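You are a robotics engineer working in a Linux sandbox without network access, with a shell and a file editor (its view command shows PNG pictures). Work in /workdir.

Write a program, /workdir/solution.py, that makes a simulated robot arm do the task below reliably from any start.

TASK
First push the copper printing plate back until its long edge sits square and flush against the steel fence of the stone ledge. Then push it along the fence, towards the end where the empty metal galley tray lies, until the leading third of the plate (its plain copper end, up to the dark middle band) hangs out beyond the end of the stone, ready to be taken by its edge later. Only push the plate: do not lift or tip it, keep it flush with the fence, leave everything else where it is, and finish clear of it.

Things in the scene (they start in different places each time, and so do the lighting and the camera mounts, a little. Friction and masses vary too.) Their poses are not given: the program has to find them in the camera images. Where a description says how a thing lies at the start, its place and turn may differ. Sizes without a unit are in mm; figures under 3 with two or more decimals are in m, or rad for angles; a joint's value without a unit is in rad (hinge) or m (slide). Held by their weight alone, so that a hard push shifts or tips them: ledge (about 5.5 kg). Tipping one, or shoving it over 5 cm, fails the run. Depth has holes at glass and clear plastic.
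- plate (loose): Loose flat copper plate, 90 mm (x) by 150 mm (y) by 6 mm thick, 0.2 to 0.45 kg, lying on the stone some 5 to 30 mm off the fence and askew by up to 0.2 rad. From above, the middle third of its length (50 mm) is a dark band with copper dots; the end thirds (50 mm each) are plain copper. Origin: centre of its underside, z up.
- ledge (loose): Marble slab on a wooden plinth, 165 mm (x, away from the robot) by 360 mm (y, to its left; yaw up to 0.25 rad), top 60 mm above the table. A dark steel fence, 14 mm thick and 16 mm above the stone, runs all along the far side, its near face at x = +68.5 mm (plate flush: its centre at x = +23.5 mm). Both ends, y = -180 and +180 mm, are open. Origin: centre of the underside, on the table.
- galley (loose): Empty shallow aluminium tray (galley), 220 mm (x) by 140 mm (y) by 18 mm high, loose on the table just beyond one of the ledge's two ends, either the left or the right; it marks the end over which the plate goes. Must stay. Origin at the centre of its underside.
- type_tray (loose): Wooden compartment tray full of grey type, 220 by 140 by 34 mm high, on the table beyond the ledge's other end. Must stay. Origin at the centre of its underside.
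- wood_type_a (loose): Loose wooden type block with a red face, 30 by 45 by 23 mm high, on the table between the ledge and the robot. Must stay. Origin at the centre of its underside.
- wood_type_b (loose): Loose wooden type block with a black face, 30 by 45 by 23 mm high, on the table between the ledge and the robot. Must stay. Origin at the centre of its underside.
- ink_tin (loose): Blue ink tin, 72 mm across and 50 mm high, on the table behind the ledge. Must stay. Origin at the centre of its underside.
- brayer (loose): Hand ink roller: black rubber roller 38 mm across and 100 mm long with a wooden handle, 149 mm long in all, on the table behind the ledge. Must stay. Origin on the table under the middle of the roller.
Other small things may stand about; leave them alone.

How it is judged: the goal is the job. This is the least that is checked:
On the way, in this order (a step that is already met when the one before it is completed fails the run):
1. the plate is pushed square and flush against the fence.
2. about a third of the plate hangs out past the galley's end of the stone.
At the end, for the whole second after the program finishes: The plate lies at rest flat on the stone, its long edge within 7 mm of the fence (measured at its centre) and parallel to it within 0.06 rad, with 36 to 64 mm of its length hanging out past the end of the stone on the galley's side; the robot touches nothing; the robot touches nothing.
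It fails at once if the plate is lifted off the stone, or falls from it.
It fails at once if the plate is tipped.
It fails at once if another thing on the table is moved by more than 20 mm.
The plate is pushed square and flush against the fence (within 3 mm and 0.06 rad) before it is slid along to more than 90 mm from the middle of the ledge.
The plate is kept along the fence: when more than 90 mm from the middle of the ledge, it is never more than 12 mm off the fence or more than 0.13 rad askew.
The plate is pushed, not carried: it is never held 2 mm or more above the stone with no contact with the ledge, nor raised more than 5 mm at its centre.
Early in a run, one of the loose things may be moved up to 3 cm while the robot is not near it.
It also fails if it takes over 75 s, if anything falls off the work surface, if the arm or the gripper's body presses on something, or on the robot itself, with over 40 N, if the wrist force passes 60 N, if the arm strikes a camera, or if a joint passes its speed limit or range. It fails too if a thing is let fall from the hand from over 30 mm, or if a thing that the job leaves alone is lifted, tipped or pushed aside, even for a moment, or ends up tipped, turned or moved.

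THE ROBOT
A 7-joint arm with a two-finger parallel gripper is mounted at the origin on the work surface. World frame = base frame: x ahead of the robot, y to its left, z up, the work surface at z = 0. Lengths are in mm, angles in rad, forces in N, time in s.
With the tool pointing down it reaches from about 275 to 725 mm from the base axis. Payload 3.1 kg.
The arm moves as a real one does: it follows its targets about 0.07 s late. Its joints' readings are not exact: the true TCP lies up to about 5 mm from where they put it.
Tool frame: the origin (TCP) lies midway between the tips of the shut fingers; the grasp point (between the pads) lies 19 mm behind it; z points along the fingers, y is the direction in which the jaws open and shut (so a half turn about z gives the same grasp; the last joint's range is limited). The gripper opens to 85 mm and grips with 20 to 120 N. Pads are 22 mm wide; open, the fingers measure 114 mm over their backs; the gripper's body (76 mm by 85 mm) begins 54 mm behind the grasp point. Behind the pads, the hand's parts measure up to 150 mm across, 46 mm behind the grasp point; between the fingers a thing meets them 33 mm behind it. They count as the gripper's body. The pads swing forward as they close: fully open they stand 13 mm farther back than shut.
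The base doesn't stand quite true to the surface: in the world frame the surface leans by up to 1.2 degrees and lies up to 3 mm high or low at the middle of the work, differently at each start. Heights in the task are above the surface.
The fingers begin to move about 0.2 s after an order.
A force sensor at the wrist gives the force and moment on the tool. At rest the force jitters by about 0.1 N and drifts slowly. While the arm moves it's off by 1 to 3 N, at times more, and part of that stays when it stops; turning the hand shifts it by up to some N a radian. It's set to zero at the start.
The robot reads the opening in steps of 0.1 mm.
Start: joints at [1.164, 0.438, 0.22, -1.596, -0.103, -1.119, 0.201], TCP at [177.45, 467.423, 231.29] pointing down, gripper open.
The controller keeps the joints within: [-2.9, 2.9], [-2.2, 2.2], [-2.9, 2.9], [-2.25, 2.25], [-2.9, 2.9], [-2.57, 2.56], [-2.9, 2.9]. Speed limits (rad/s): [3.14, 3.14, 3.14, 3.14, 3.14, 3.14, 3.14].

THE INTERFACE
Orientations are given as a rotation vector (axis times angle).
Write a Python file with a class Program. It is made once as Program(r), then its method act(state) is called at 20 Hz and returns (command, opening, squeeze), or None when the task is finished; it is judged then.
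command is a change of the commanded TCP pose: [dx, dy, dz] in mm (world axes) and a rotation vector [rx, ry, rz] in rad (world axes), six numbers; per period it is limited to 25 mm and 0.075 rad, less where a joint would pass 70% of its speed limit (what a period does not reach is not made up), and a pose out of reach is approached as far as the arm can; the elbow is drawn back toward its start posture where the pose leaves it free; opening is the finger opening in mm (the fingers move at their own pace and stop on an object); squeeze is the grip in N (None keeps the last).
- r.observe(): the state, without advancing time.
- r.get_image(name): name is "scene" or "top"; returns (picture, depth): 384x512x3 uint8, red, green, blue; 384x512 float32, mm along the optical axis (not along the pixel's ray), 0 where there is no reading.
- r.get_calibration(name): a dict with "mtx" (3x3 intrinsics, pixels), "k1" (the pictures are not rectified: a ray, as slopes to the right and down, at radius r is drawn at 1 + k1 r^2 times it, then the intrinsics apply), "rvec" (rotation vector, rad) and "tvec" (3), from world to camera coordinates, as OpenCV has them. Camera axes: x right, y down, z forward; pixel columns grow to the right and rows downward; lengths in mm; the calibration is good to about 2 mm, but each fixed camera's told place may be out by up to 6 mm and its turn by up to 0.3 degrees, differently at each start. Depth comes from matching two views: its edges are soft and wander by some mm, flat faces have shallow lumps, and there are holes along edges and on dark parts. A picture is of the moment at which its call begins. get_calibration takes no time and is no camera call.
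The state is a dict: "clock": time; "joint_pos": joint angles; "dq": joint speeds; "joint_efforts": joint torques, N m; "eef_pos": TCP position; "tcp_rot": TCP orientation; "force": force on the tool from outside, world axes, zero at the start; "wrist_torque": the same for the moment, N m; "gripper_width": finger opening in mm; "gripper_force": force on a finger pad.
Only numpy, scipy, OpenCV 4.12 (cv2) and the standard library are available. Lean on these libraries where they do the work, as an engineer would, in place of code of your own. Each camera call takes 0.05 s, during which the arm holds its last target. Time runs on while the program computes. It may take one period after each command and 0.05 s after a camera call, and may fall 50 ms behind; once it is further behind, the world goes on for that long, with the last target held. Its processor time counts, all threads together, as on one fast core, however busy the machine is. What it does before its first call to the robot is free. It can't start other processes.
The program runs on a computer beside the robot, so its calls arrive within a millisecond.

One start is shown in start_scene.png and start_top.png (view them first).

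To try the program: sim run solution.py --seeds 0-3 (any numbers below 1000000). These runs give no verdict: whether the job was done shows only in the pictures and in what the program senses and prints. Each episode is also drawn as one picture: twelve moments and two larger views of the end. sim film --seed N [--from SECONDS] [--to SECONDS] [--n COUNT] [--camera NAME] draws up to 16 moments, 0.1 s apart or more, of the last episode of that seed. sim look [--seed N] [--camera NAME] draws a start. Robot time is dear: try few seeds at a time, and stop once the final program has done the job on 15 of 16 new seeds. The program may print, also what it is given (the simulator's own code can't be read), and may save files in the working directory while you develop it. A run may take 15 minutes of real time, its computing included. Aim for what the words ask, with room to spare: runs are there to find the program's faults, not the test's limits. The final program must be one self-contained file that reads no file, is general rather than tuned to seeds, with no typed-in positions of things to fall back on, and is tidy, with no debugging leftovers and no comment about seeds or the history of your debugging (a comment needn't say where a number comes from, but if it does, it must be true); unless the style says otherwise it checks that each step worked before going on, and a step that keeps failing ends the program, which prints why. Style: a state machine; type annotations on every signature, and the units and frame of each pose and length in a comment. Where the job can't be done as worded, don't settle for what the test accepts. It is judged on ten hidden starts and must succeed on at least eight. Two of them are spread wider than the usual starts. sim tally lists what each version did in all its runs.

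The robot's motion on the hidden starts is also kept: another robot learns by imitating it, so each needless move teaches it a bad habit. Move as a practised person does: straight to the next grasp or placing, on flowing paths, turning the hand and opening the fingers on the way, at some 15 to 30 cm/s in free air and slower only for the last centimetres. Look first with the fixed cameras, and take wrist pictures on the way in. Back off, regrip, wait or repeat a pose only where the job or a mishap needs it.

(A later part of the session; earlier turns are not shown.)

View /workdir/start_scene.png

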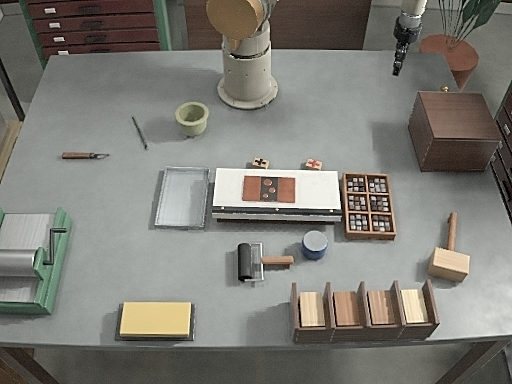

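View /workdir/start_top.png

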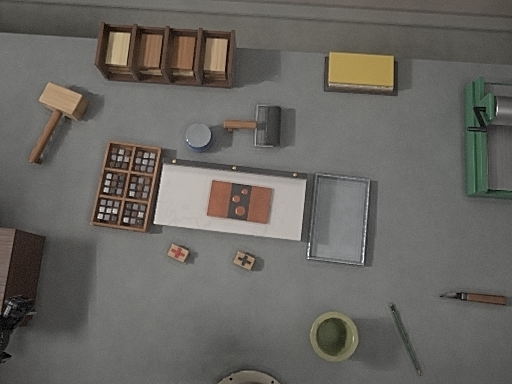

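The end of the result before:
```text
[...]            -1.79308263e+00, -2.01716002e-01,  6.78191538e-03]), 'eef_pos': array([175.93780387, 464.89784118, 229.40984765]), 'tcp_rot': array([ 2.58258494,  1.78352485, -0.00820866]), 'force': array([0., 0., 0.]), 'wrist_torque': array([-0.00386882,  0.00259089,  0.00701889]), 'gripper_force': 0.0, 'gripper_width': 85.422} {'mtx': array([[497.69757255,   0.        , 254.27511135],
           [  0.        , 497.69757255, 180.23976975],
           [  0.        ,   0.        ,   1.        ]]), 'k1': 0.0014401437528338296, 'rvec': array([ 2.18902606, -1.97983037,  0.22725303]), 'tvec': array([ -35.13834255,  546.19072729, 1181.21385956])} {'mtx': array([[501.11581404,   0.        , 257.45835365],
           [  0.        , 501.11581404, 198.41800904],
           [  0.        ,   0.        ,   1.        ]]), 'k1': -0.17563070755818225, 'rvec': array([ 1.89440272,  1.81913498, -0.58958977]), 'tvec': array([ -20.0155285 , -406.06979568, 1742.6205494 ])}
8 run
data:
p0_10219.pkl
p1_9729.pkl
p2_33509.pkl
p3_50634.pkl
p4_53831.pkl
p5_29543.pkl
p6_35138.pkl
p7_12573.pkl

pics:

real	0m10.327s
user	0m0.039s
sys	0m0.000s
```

```bash
cd /workdir; cat > v1.py <<'E'
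import numpy as np, cv2, pickle, glob
from scipy.spatial.transform import Rotation as R
def ortho(img,cal,z,x0=300,x1=800,y0=-400,y1=400,s=1.0):
    xs=np.arange(x1,x0,-s); ys=np.arange(y1,y0,-s)
    X,Y=np.meshgrid(xs,ys,indexing='ij')
    P=np.stack([X,Y,np.full_like(X,z)],-1)@R.from_rotvec(cal['rvec']).as_matrix().T+cal['tvec']
    n=P[...,:2]/P[...,2:]; n=n*(1+cal['k1']*(n**2).sum(-1,keepdims=True))
    K=cal['mtx']
    return cv2.remap(img,(n[...,0]*K[0,0]+K[0,2]).astype('f4'),(n[...,1]*K[1,1]+K[1,2]).astype('f4'),cv2.INTER_CUBIC)
def cloud(dep,cal):
    v,u=np.mgrid[:384,:512]
    n=cv2.undistortPoints(np.stack([u,v],-1).reshape(-1,1,2).astype('f8'),cal['mtx'],np.array([cal['k1'],0,0,0])).reshape(384,512,2)
    P=np.concatenate([n,np.ones((384,512,1))],-1)*dep[...,None]
    W=(P-cal['tvec'])@R.from_rotvec(cal['rvec']).as_matrix()
    W[dep==0]=np.nan
    return W
if __name__=='__main__':
  for cam in ('top','scene'):
    rows=[]
    for f in sorted(glob.glob('data/p*.pkl')):
        d=pickle.load(open(f,'rb'))
        cal=d[cam+'_cal']; img,dep=d[cam][0]
        rows.append(ortho(img,cal,60)[...,::-1])
    cv2.imwrite(f'o_{cam}.png',np.vstack([np.hstack(rows[i:i+2]) for i in range(0,8,2)]))
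  d=pickle.load(open(sorted(glob.glob('data/p*.pkl'))[1],'rb'))
  out=[]
  for cam in ('top','scene'):
    cal=d[cam+'_cal']; img,dep=d[cam][0]
    W=cloud(dep,cal); z=W[...,2]
    c=cv2.applyColorMap(np.clip(np.nan_to_num((z+10)*255/100),0,255).astype('u1'),cv2.COLORMAP_TURBO); c[dep==0]=0
    out.append(np.hstack([cv2.resize(a[100:330,80:430],None,fx=2.6,fy=2.6,interpolation=cv2.INTER_NEAREST) for a in (img[...,::-1],c)]))
    print(np.nanstd(d[cam][0][1]-d[cam][1][1]),np.median(np.abs(d[cam][0][1]-d[cam][1][1])), np.std(d[cam][0][0].astype(float)-d[cam][1][0]))
  cv2.imwrite('dep.png',np.vstack(out))
E
python3 v1.py
```

View /workdir/o_top.png

View /workdir/o_scene.png

View /workdir/dep.png

```text
200.29381 2.835205 3.5202136608816033
375.52347 3.8458252 3.7805495570857275
```

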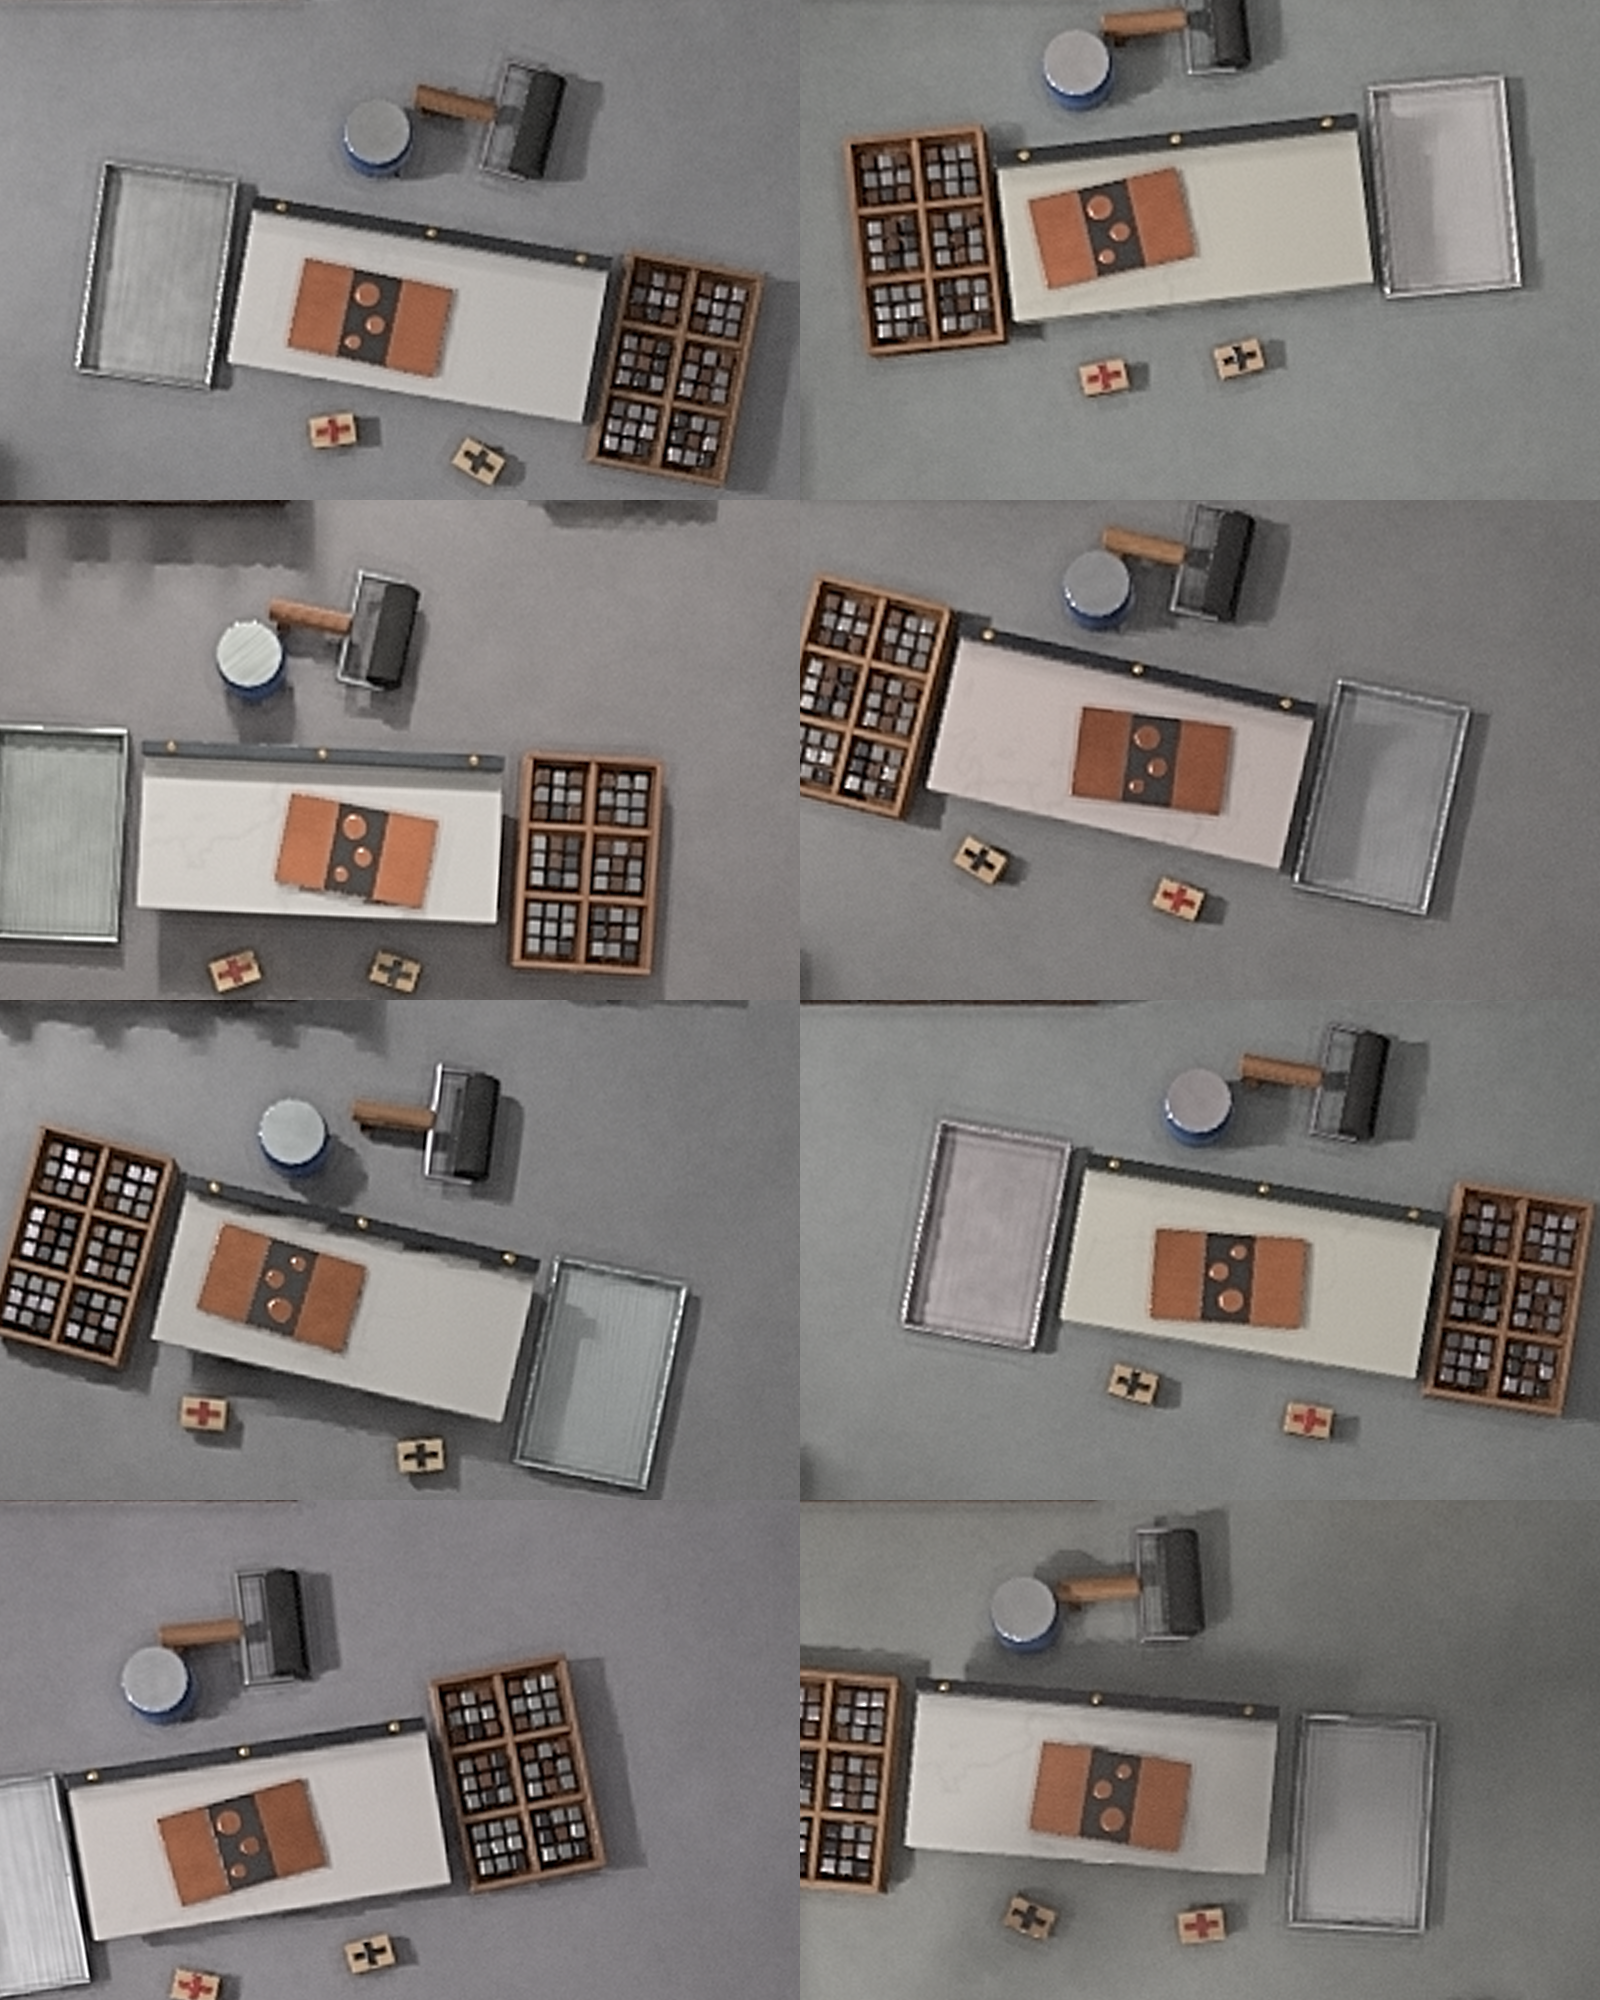

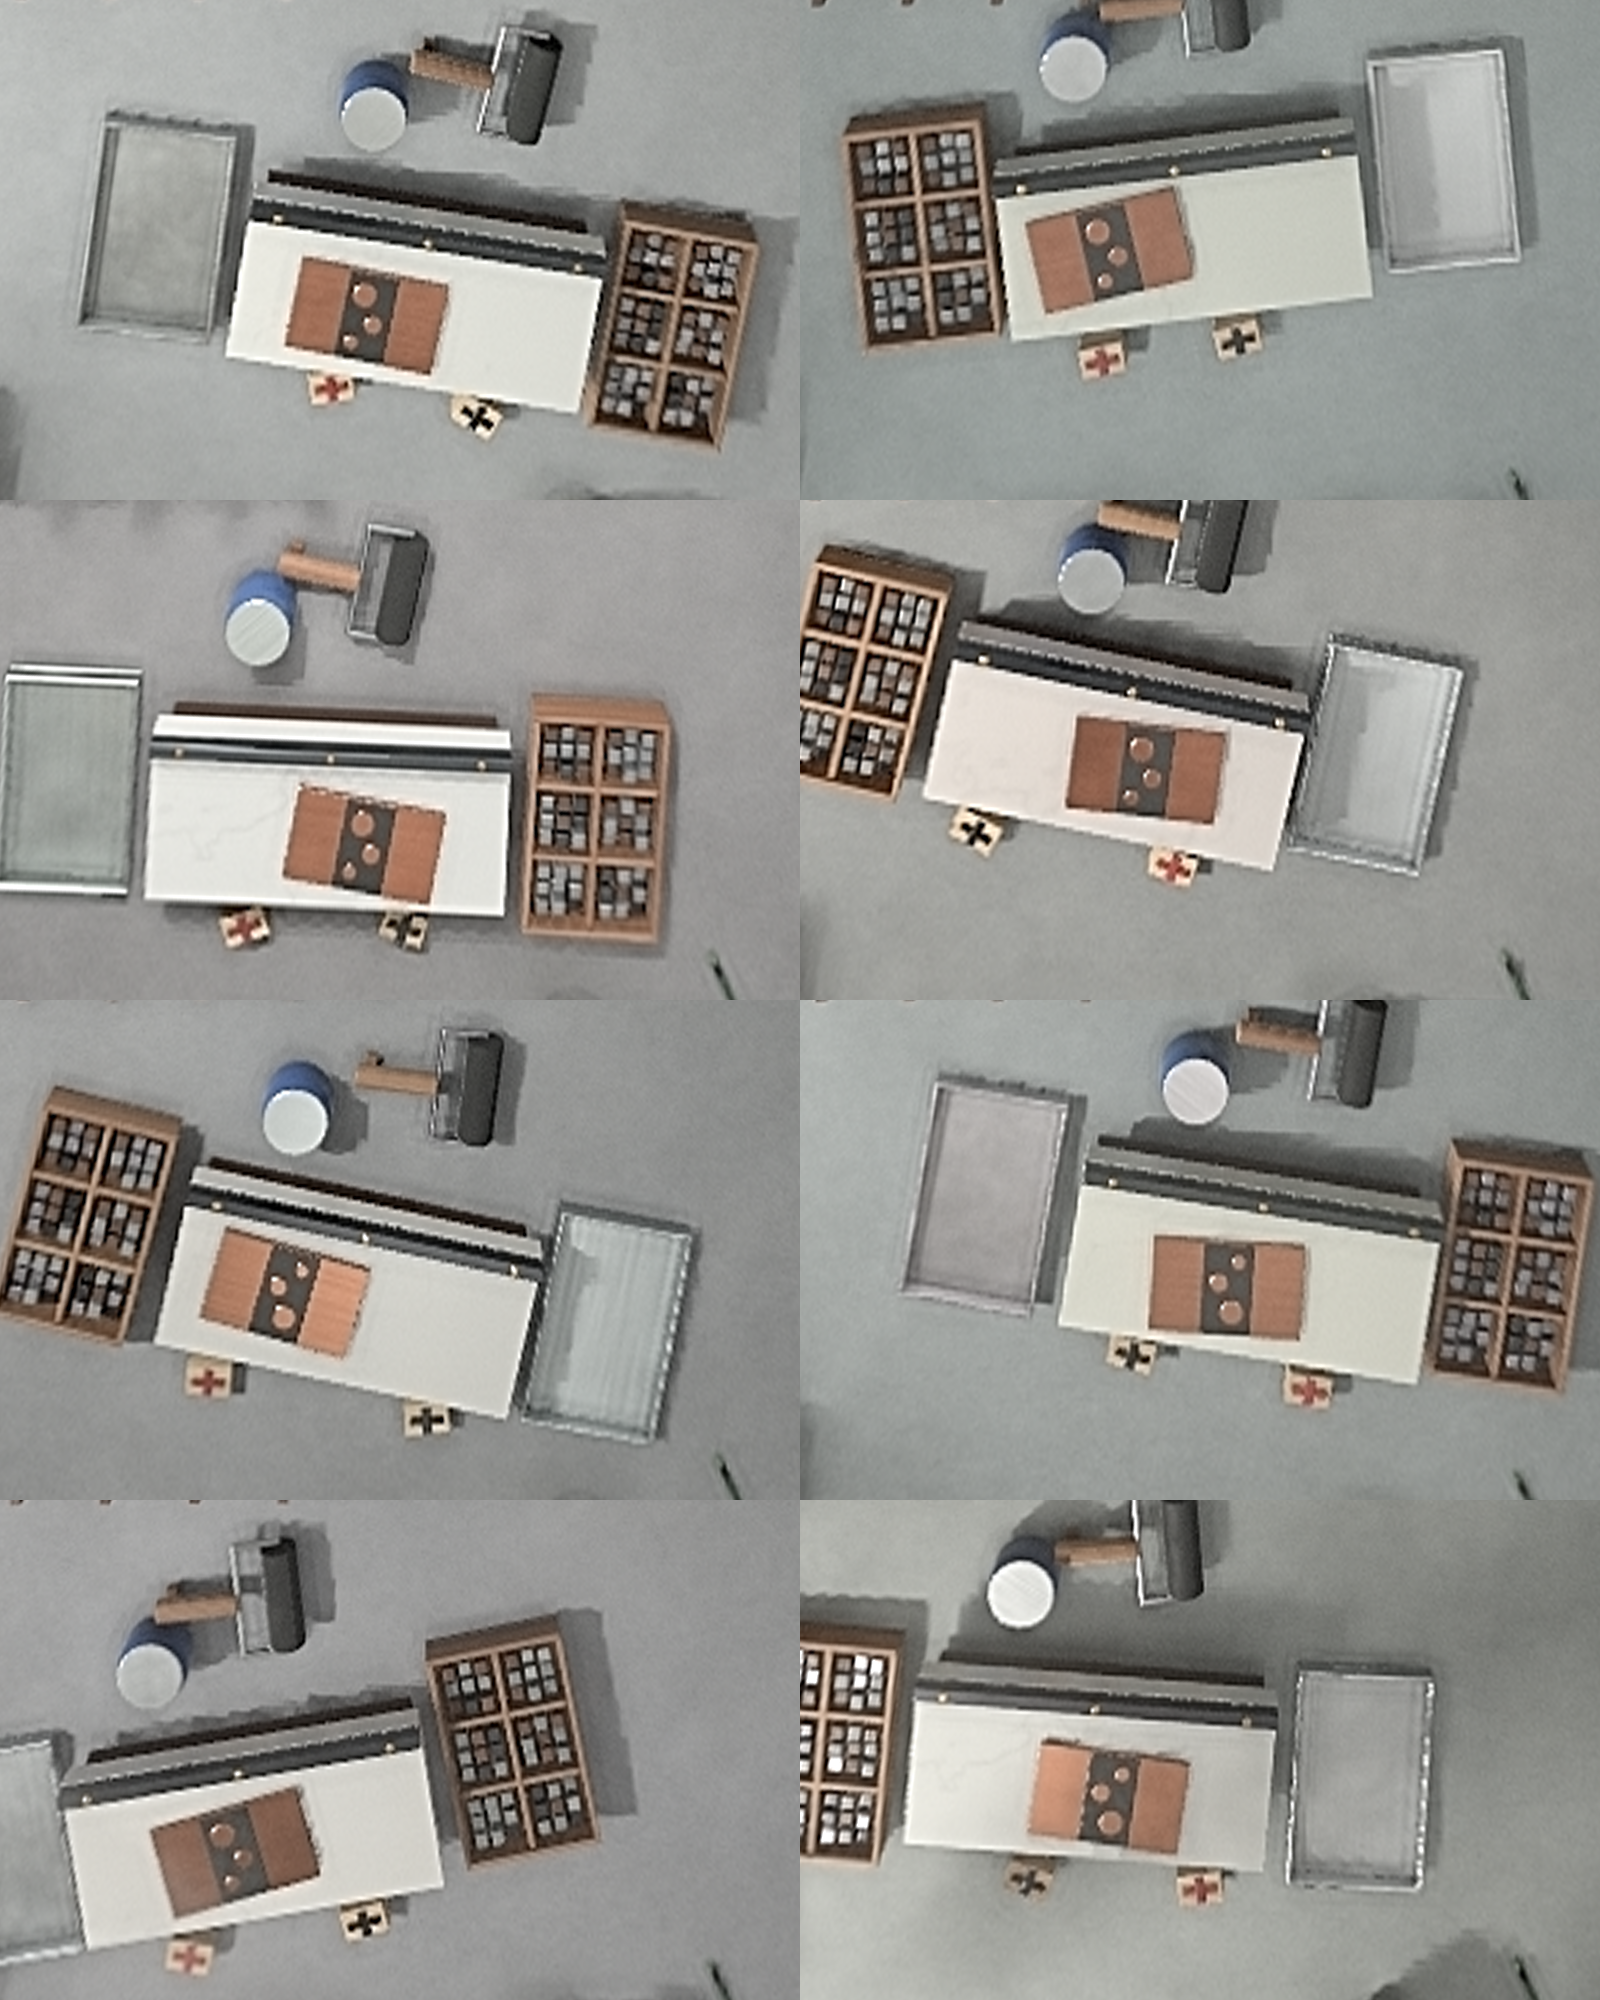

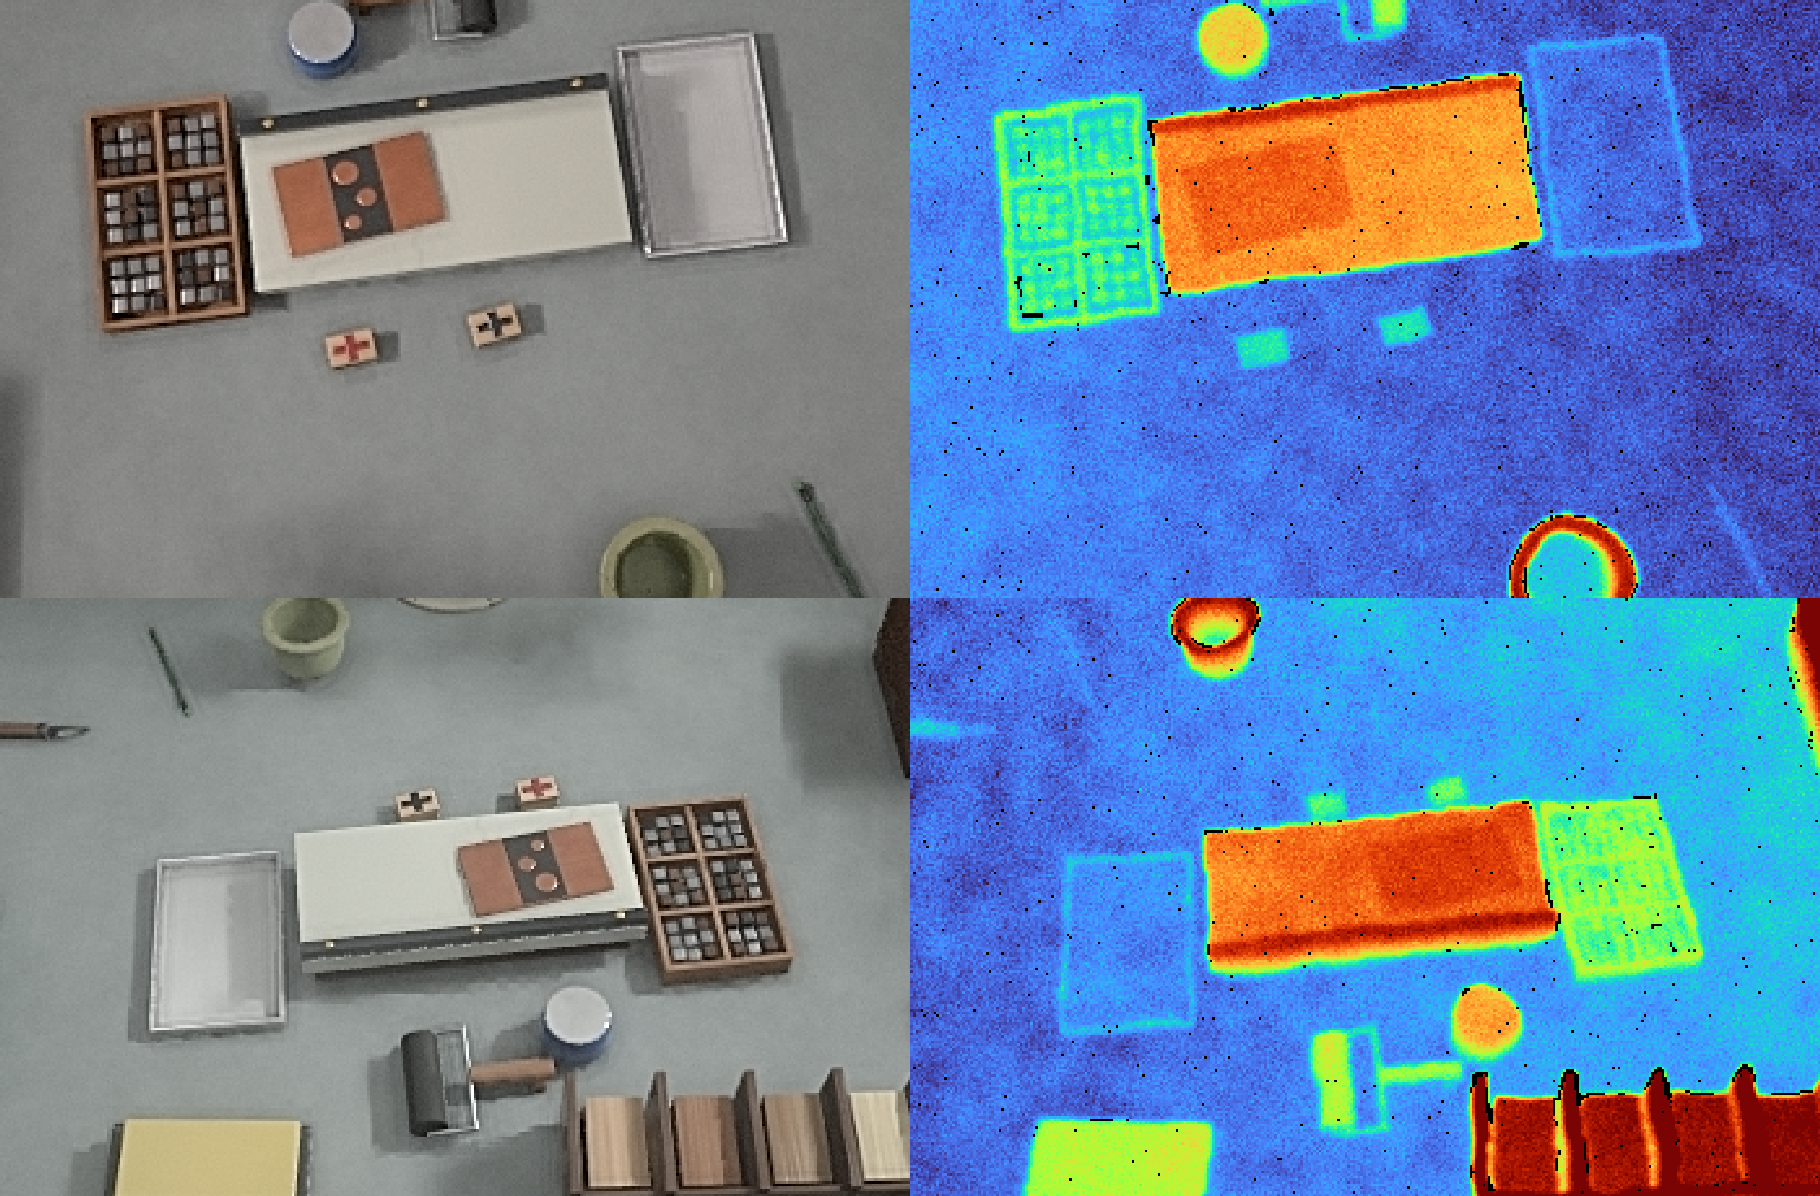

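```bash
cd /workdir; cat > vision_part.py <<'E'
"""Push a printing plate flush against the ledge's fence, then along it until a third overhangs.

Units are mm, rad, N and s throughout. Frames:
  world  the robot's base: x ahead, y to the left, z up.
  ledge  centre of the ledge: x towards the fence, y along it to the left.
  plate  centre of the plate: x across it, y along it.
A "height" is measured from the table, which leans a little in the world frame.
"""
from __future__ import annotations

from dataclasses import dataclass
from enum import Enum, auto
from typing import Any, Callable

import cv2
import numpy as np
from scipy.interpolate import BSpline
from scipy.optimize import least_squares
from scipy.spatial.transform import Rotation

Array = np.ndarray

# The things (mm).
STONE_HALF = np.array([82.5, 180.0])  # half sizes, ledge frame
STONE_HEIGHT = 60.0
FENCE_X = 68.5                        # near face, ledge frame
FENCE_HEIGHT = 76.0
PLATE_HALF = np.array([45.0, 75.0])   # half sizes, plate frame
PLATE_HEIGHT = 66.0
BAND_HALF = 25.0                      # half length of the dark band, plate frame
FLUSH_X = FENCE_X - PLATE_HALF[0]     # centre of a flush plate, ledge frame

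# Vision.
CELL = 3.0                            # mm per cell of a plan view
WORK_CENTRE = np.array([530.0, 0.0])  # mm, world: the area searched for the ledge,
WORK_HALF = np.array([330.0, 420.0])  # mm: which covers the arm's reach ahead of it


def turn(yaw: float) -> Array:
    """Matrix of a turn by yaw (rad) in the plane."""
    return np.array([[np.cos(yaw), -np.sin(yaw)], [np.sin(yaw), np.cos(yaw)]])


@dataclass(frozen=True)
class Pose:
    """A pose in the plane, within a parent frame."""

    xy: Array   # mm, parent frame
    yaw: float  # rad, parent frame

    def to_parent(self, points: Array) -> Array:
        """Points (mm) from this frame into the parent frame."""
        return np.asarray(points) @ turn(self.yaw).T + self.xy

    def to_local(self, points: Array) -> Array:
        """Points (mm) from the parent frame into this frame."""
        return (np.asarray(points) - self.xy) @ turn(self.yaw)


def grid(half: Array) -> Array:
    """Cell centres (mm) of a plan view about the origin; rows run along x, columns along y."""
    axes = [CELL * np.arange(-n, n + 1) for n in np.round(half / CELL)]
    return np.stack(np.meshgrid(*axes, indexing="ij"), axis=-1)


def edge(start: tuple[float, float], end: tuple[float, float], height: float,
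         inward: tuple[float, float]) -> Array:
    """Samples of a straight edge as rows of x, y, height (mm, the thing's frame) and the normal."""
    points = np.linspace(start, end, int(np.hypot(*np.subtract(end, start)) / 4.0))
    return np.hstack([points, np.tile([height, *inward], (len(points), 1))])


class Camera:
    """A fixed RGB-D camera. Its world positions carry its own calibration error of some mm,
    which cancels when the plate is measured against the ledge in the same picture."""

    def __init__(self, robot: Any, name: str) -> None:
        self.robot, self.name = robot, name
        calibration = robot.get_calibration(name)
        self.mtx, self.k1 = np.asarray(calibration["mtx"]), float(calibration["k1"])
        self.rot = Rotation.from_rotvec(calibration["rvec"]).as_matrix()  # world to camera
        self.centre = -self.rot.T @ np.asarray(calibration["tvec"])       # mm, world
        self.table = np.zeros(3)  # the table is z = table . (x, y, 1); mm, world
        self.depth = self.brightness = self.redness = np.zeros((1, 1), np.float32)

    def snap(self) -> None:
        """Take a picture."""
        picture, depth = self.robot.get_image(self.name)
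        rgb = picture.astype(np.float32)
        self.depth = cv2.medianBlur(depth, 3)
        self.brightness = rgb[..., 2]
        self.redness = rgb[..., 0] - 0.5 * (rgb[..., 1] + rgb[..., 2])

    def lift(self, xy: Array, height: float | Array) -> Array:
        """World points (mm) at a height (mm) over the world positions xy (mm)."""
        z = xy @ self.table[:2] + self.table[2] + height
        return np.concatenate([xy, z[..., None]], axis=-1)

    def sample(self, image: Array, points: Array, mode: int = cv2.INTER_LINEAR) -> Array:
        """The image's values where a 2-D array of world points (mm) is drawn."""
        local = (points - self.centre) @ self.rot.T
        slopes = local[..., :2] / local[..., 2:]
        slopes *= 1.0 + self.k1 * np.sum(slopes ** 2, axis=-1, keepdims=True)
        pixels = slopes * np.diag(self.mtx)[:2] + self.mtx[:2, 2]
        return cv2.remap(image, pixels.astype(np.float32), None, mode)

    def surface(self, xy: Array, height: float) -> Array:
        """What the rays through xy (mm, world) at a height (mm) hit: mm, world; NaN in holes."""
        points = self.lift(xy, height)
        rays = points - self.centre
        depth = self.sample(self.depth, points, cv2.INTER_NEAREST)
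        scale = np.where(depth > 0, depth, np.nan) / (rays @ self.rot[2])
        return self.centre + rays * scale[..., None]

    def heights(self, xy: Array, height: float) -> Array:
        """Heights (mm) of what the rays through xy (mm, world) at a height (mm) hit."""
        hits = self.surface(xy, height)
        return hits[..., 2] - self.lift(hits[..., :2], 0.0)[..., 2]

    def fit_table(self) -> None:
        """Fit the table's plane to the depth picture, ever closer."""
        hits = self.surface(WORK_CENTRE + grid(WORK_HALF)[::3, ::3], 0.0).reshape(-1, 3)
        hits = hits[np.isfinite(hits[:, 2])]
        design = np.column_stack([hits[:, :2], np.ones(len(hits))])
        for band in (25.0, 12.0, 7.0, 5.0, 5.0):  # mm
            near = np.abs(design @ self.table - hits[:, 2]) < band
            self.table = np.linalg.lstsq(design[near], hits[near, 2], rcond=None)[0]

    def fit_edges(self, image: Array, edges: Array, pose: Pose,
                  contrast: float) -> tuple[Pose, float]:
        """Refine a world pose so that the image rises inward across the edges.

        Also returns the share of the edges that was found where the pose puts it."""
        share = 0.0
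        for reach in (12.0, 5.0):  # mm searched to each side of an edge
            steps = np.arange(-reach - 2.0, reach + 2.5, 0.5)
            lines = pose.to_parent(edges[:, None, :2] + steps[:, None] * edges[:, None, 3:])
            profiles = self.sample(image, self.lift(lines, edges[:, 2:3]), cv2.INTER_CUBIC)
            rise = profiles[:, 8:] - profiles[:, :-8]
            seen = np.flatnonzero(rise.max(axis=1) > contrast)
            if len(seen) < 0.25 * len(edges):
                return pose, 0.0
            found = lines[seen, rise[seen].argmax(axis=1) + 4]

            def misses(p: Array) -> Array:
                offsets = Pose(p[:2], p[2]).to_local(found) - edges[seen, :2]
                return np.sum(offsets * edges[seen, 3:], axis=1)

            fit = least_squares(misses, [*pose.xy, pose.yaw], loss="cauchy", f_scale=1.5,
                                x_scale=[1.0, 1.0, 0.01], ftol=1e-4)
            pose = Pose(fit.x[:2], float(fit.x[2]))
            share = float(np.sum(np.abs(fit.fun) < 2.5) / len(edges))
        return pose, share

    def find_ledge(self) -> Pose | None:
        """The ledge's pose (world): a slab of its size and height, then the stone's outline."""
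        level = self.heights(WORK_CENTRE + grid(WORK_HALF), STONE_HEIGHT)
        slab = np.abs(level - (STONE_HEIGHT + 6.0)) < 18.0
        rough = match(slab, STONE_HALF, lambda p: np.all(np.abs(p) < STONE_HALF, axis=-1), 0.48)
        x, y = STONE_HALF
        fence_edge = FENCE_HEIGHT if self.centre[0] > rough.xy[0] + WORK_CENTRE[0] + FENCE_X \
            else STONE_HEIGHT
        edges = np.vstack([
            edge((-x, 5 - y), (-x, y - 5), STONE_HEIGHT, (1, 0)),
            edge((FENCE_X, 5 - y), (FENCE_X, y - 5), fence_edge, (-1, 0)),
            edge((5 - x, -y), (FENCE_X - 15, -y), STONE_HEIGHT, (0, 1)),
            edge((5 - x, y), (FENCE_X - 15, y), STONE_HEIGHT, (0, -1))])
        pose, share = self.fit_edges(self.brightness, edges,
                                     Pose(rough.xy + WORK_CENTRE, rough.yaw), 15.0)
        self.dbg = share
        return pose if share > 0.4 else None

    def find_plate(self, ledge: Pose) -> Pose | None:
        """The plate's pose (ledge frame), from its copper ends; ledge is this camera's (world)."""
        xy = ledge.to_parent(grid(STONE_HALF + [40.0, 100.0]))
        raised = np.abs(self.heights(xy, PLATE_HEIGHT) - PLATE_HEIGHT) < 15.0
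        copper = raised & (self.sample(self.redness, self.lift(xy, PLATE_HEIGHT)) > 25.0)
        rough = match(copper, PLATE_HALF, lambda p: np.all(np.abs(p) < PLATE_HALF, axis=-1)
                      & (np.abs(p[..., 1]) > BAND_HALF), 0.48)
        x, y = PLATE_HALF
        edges = np.vstack([part for s in (-1, 1) for part in (
            edge((4 - x, s * y), (x - 4, s * y), PLATE_HEIGHT, (0, -s)),
            edge((4 - x, s * BAND_HALF), (x - 4, s * BAND_HALF), PLATE_HEIGHT, (0, s)),
            edge((-x, s * (BAND_HALF + 4)), (-x, s * (y - 4)), PLATE_HEIGHT, (1, 0)),
            edge((x, s * (BAND_HALF + 4)), (x, s * (y - 4)), PLATE_HEIGHT, (-1, 0)))])
        pose, share = self.fit_edges(self.redness, edges,
                                     Pose(ledge.to_parent(rough.xy), ledge.yaw + rough.yaw), 12.0)
        self.dbg = share
        return Pose(ledge.to_local(pose.xy), pose.yaw - ledge.yaw) if share > 0.4 else None

    def fill_beyond(self, ledge: Pose, side: int) -> float:
        """Median height (mm) of what lies just beyond one end (+1 left, -1 right) of the ledge."""
        patch = grid(np.array([60.0, 35.0])) + [0.0, side * (STONE_HALF[1] + 90.0)]
        return float(np.nanmedian(self.heights(ledge.to_parent(patch), 15.0)))


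def match(view: Array, half: Array, shape: Callable[[Array], Array], max_yaw: float) -> Pose:
    """The pose (about the view's centre) at which a shape best fits a plan view's mask."""
    cells = grid(np.abs(turn(max_yaw)) @ half + 2 * CELL)
    best, pose = -np.inf, Pose(np.zeros(2), 0.0)
    for yaw in np.arange(-max_yaw, max_yaw + 0.01, 0.06):
        template = shape(cells @ turn(yaw)).astype(np.float32) - 0.3
        scores = cv2.matchTemplate(view.astype(np.float32), template, cv2.TM_CCORR)
        _, score, _, (column, row) = cv2.minMaxLoc(scores)
        if score > best:
            best = score
            pose = Pose(CELL * (np.array([row, column]) - (np.array(scores.shape) - 1) / 2), float(yaw))
    return pose
E
cat > t1.py <<'E'
import pickle,glob,time,numpy as np,cv2
cv2.setNumThreads(1)
from vision_part import *
np.set_printoptions(precision=2,suppress=True)
class Rb:
    def __init__(s,d,k=0): s.d=d; s.k=k
    def get_calibration(s,n): return s.d[n+'_cal']
    def get_image(s,n): return s.d[n][s.k]
for f in sorted(glob.glob('data/p*.pkl')):
    d=pickle.load(open(f,'rb')); print(f)
    for n in ('top','scene'):
      for k in (0,1):
        t0=time.process_time()
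        c=Camera(Rb(d,k),n); c.snap(); c.fit_table(); t1=time.process_time()
        L=c.find_ledge(); s1=c.dbg; t2=time.process_time()
        P=c.find_plate(L); t3=time.process_time()
        h=c.heights(L.to_parent(grid(np.array([60,160]))+[-10,0]),60)
        print(f'  {n:5s} tilt',c.table[:2]*1000,'z %.1f'%c.lift(L.xy,60)[2],'L',L.xy,'%.3f'%L.yaw,'%.2f'%s1,'P',P.xy,'%.3f'%P.yaw,'%.2f'%c.dbg,'fill %.0f %.0f'%(c.fill_beyond(L,1),c.fill_beyond(L,-1)),'h %.1f'%np.nanpercentile(h,35),np.array([t1-t0,t2-t1,t3-t2])*1000)
print(Camera(Rb(d),'top').centre,Camera(Rb(d),'scene').centre)
E
OMP_NUM_THREADS=1 python3 t1.py
```

```text
data/p0_10219.pkl
  top   tilt [19.23  2.77] z 57.9 L [490.33 -18.11] -0.171 0.97 P [-16.38  47.4 ] -0.035 1.00 fill 3 20 h 59.6 [10.31 43.7  11.78]
  top   tilt [18.85  2.73] z 58.0 L [490.4  -18.16] -0.171 1.00 P [-16.36  47.43] -0.039 0.99 fill 3 20 h 60.0 [ 4.   41.03 11.75]
  scene tilt [20.82  4.43] z 53.8 L [490.71 -15.32] -0.169 0.98 P [-14.69  47.25] -0.040 0.93 fill 3 24 h 60.7 [ 4.39 35.96 11.35]
  scene tilt [21.5  4.8] z 53.8 L [490.73 -15.36] -0.170 0.99 P [-14.49  47.18] -0.034 0.88 fill 3 24 h 60.5 [ 4.29 36.04 11.83]
data/p1_9729.pkl
  top   tilt [-0.67 11.96] z 62.9 L [581.    15.63] 0.111 0.99 P [-2.44 73.76] 0.119 1.00 fill 22 3 h 59.6 [ 3.97 35.74 11.11]
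  top   tilt [-0.36 11.98] z 62.9 L [580.97  15.67] 0.111 1.00 P [-2.49 73.69] 0.119 1.00 fill 21 2 h 59.5 [ 3.09 31.88 11.65]
  scene tilt [-4.02 13.82] z 68.7 L [570.74  16.99] 0.113 1.00 P [-1.66 73.63] 0.113 0.80 fill 24 3 h 60.5 [ 3.23 34.86 10.54]
  scene tilt [-4.02 14.27] z 68.8 L [570.78  16.97] 0.112 1.00 P [-1.01 73.79] 0.127 0.82 fill 24 3 h 60.2 [ 3.14 35.78 11.29]
data/p2_33509.pkl
  top   tilt [-19.31   4.9 ] z 57.0 L [468.01  80.26] -0.044 1.00 P [-16.78 -36.87] -0.145 1.00 fill 3 19 h 59.8 [ 3.17 34.67 11.29]
  top   tilt [-18.77   4.97] z 56.9 L [468.03  80.29] -0.044 1.00 P [-16.59 -36.81] -0.143 1.00 fill 3 19 h 59.9 [ 3.2  33.08 11.23]
  scene tilt [-15.6    3.16] z 54.7 L [472.54  72.75] -0.047 1.00 P [-14.69 -37.4 ] -0.147 0.94 fill 3 22 h 59.5 [ 3.25 33.17 11.41]
  scene tilt [-16.83   3.17] z 54.7 L [472.62  72.76] -0.047 1.00 P [-14.94 -37.39] -0.150 0.89 fill 3 23 h 59.3 [ 3.01 31.26 10.86]
data/p3_50634.pkl
  top   tilt [ 6.74 13.99] z 64.6 L [551.97  78.64] -0.222 0.97 P [ -7.34 -31.16] 0.091 0.97 fill 20 3 h 59.6 [ 3.76 35.58 11.85]
  top   tilt [ 6.76 14.38] z 64.5 L [552.01  78.61] -0.222 0.99 P [ -7.44 -31.39] 0.093 0.97 fill 21 3 h 59.8 [ 3.16 33.6  11.28]
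  scene tilt [ 2.87 18.88] z 56.4 L [544.11  84.64] -0.223 1.00 P [ -5.07 -31.8 ] 0.092 0.68 fill 20 4 h 59.2 [ 3.16 34.72 10.79]
  scene tilt [ 3.38 19.11] z 56.2 L [544.01  84.63] -0.223 1.00 P [ -5.09 -31.73] 0.089 0.67 fill 20 5 h 59.7 [ 3.01 35.11 11.69]
data/p4_53831.pkl
  top   tilt [-0.97 17.49] z 58.6 L [499.88  54.77] -0.231 0.84 P [-2.74 64.86] -0.066 0.99 fill 20 5 h 59.8 [ 3.33 32.68 11.18]
  top   tilt [-1.12 17.33] z 58.7 L [499.83  54.75] -0.231 0.85 P [-2.41 64.77] -0.064 1.00 fill 21 4 h 60.0 [ 3.17 32.2  11.67]
  scene tilt [-4.73 15.3 ] z 61.2 L [501.08  51.14] -0.225 0.99 P [-2.54 64.31] -0.065 0.93 fill 22 4 h 59.6 [ 3.22 33.95 11.09]
  scene tilt [-4.5  14.86] z 61.0 L [500.89  51.16] -0.224 0.99 P [-2.11 64.25] -0.066 0.97 fill 22 3 h 59.7 [ 3.14 32.85 12.07]
data/p5_29543.pkl
  top   tilt [-13.49  -3.3 ] z 59.9 L [533.3  -50.71] -0.167 1.00 P [-16.21  21.58] 0.095 0.99 fill 4 21 h 59.9 [ 3.95 35.63 12.4 ]
  top   tilt [-13.6   -2.76] z 59.9 L [533.3  -50.71] -0.167 1.00 P [-16.1   21.64] 0.096 1.00 fill 3 22 h 60.0 [ 3.19 36.27 11.39]
  scene tilt [-16.04  -2.84] z 67.7 L [534.78 -50.04] -0.161 1.00 P [-14.27  21.8 ] 0.097 0.72 fill 2 23 h 59.8 [ 3.26 35.16 11.64]
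  scene tilt [-15.73  -1.8 ] z 67.6 L [534.68 -50.04] -0.161 1.00 P [-14.49  21.79] 0.093 0.73 fill 2 24 h 60.1 [ 3.37 35.63 11.61]
data/p6_35138.pkl
  top   tilt [12.51 16.11] z 64.1 L [470.16 141.01] 0.164 1.00 P [-10.83  19.14] 0.121 1.00 fill 3 20 h 59.7 [ 3.39 32.55 11.4 ]
  top   tilt [12.12 16.04] z 64.1 L [470.16 141.  ] 0.163 1.00 P [-10.66  19.11] 0.118 1.00 fill 4 20 h 59.8 [ 3.35 32.17 11.42]
Traceback (most recent call last):
  File "/workdir/t1.py", line 18, in <module>
    print(f'  {n:5s} tilt',c.table[:2]*1000,'z %.1f'%c.lift(L.xy,60)[2],'L',L.xy,'%.3f'%L.yaw,'%.2f'%s1,'P',P.xy,'%.3f'%P.yaw,'%.2f'%c.dbg,'fill %.0f %.0f'%(c.fill_beyond(L,1),c.fill_beyond(L,-1)),'h %.1f'%np.nanpercentile(h,35),np.array([t1-t0,t2-t1,t3-t2])*1000)
                                                                                                            ^^^^
AttributeError: 'NoneType' object has no attribute 'xy'
```

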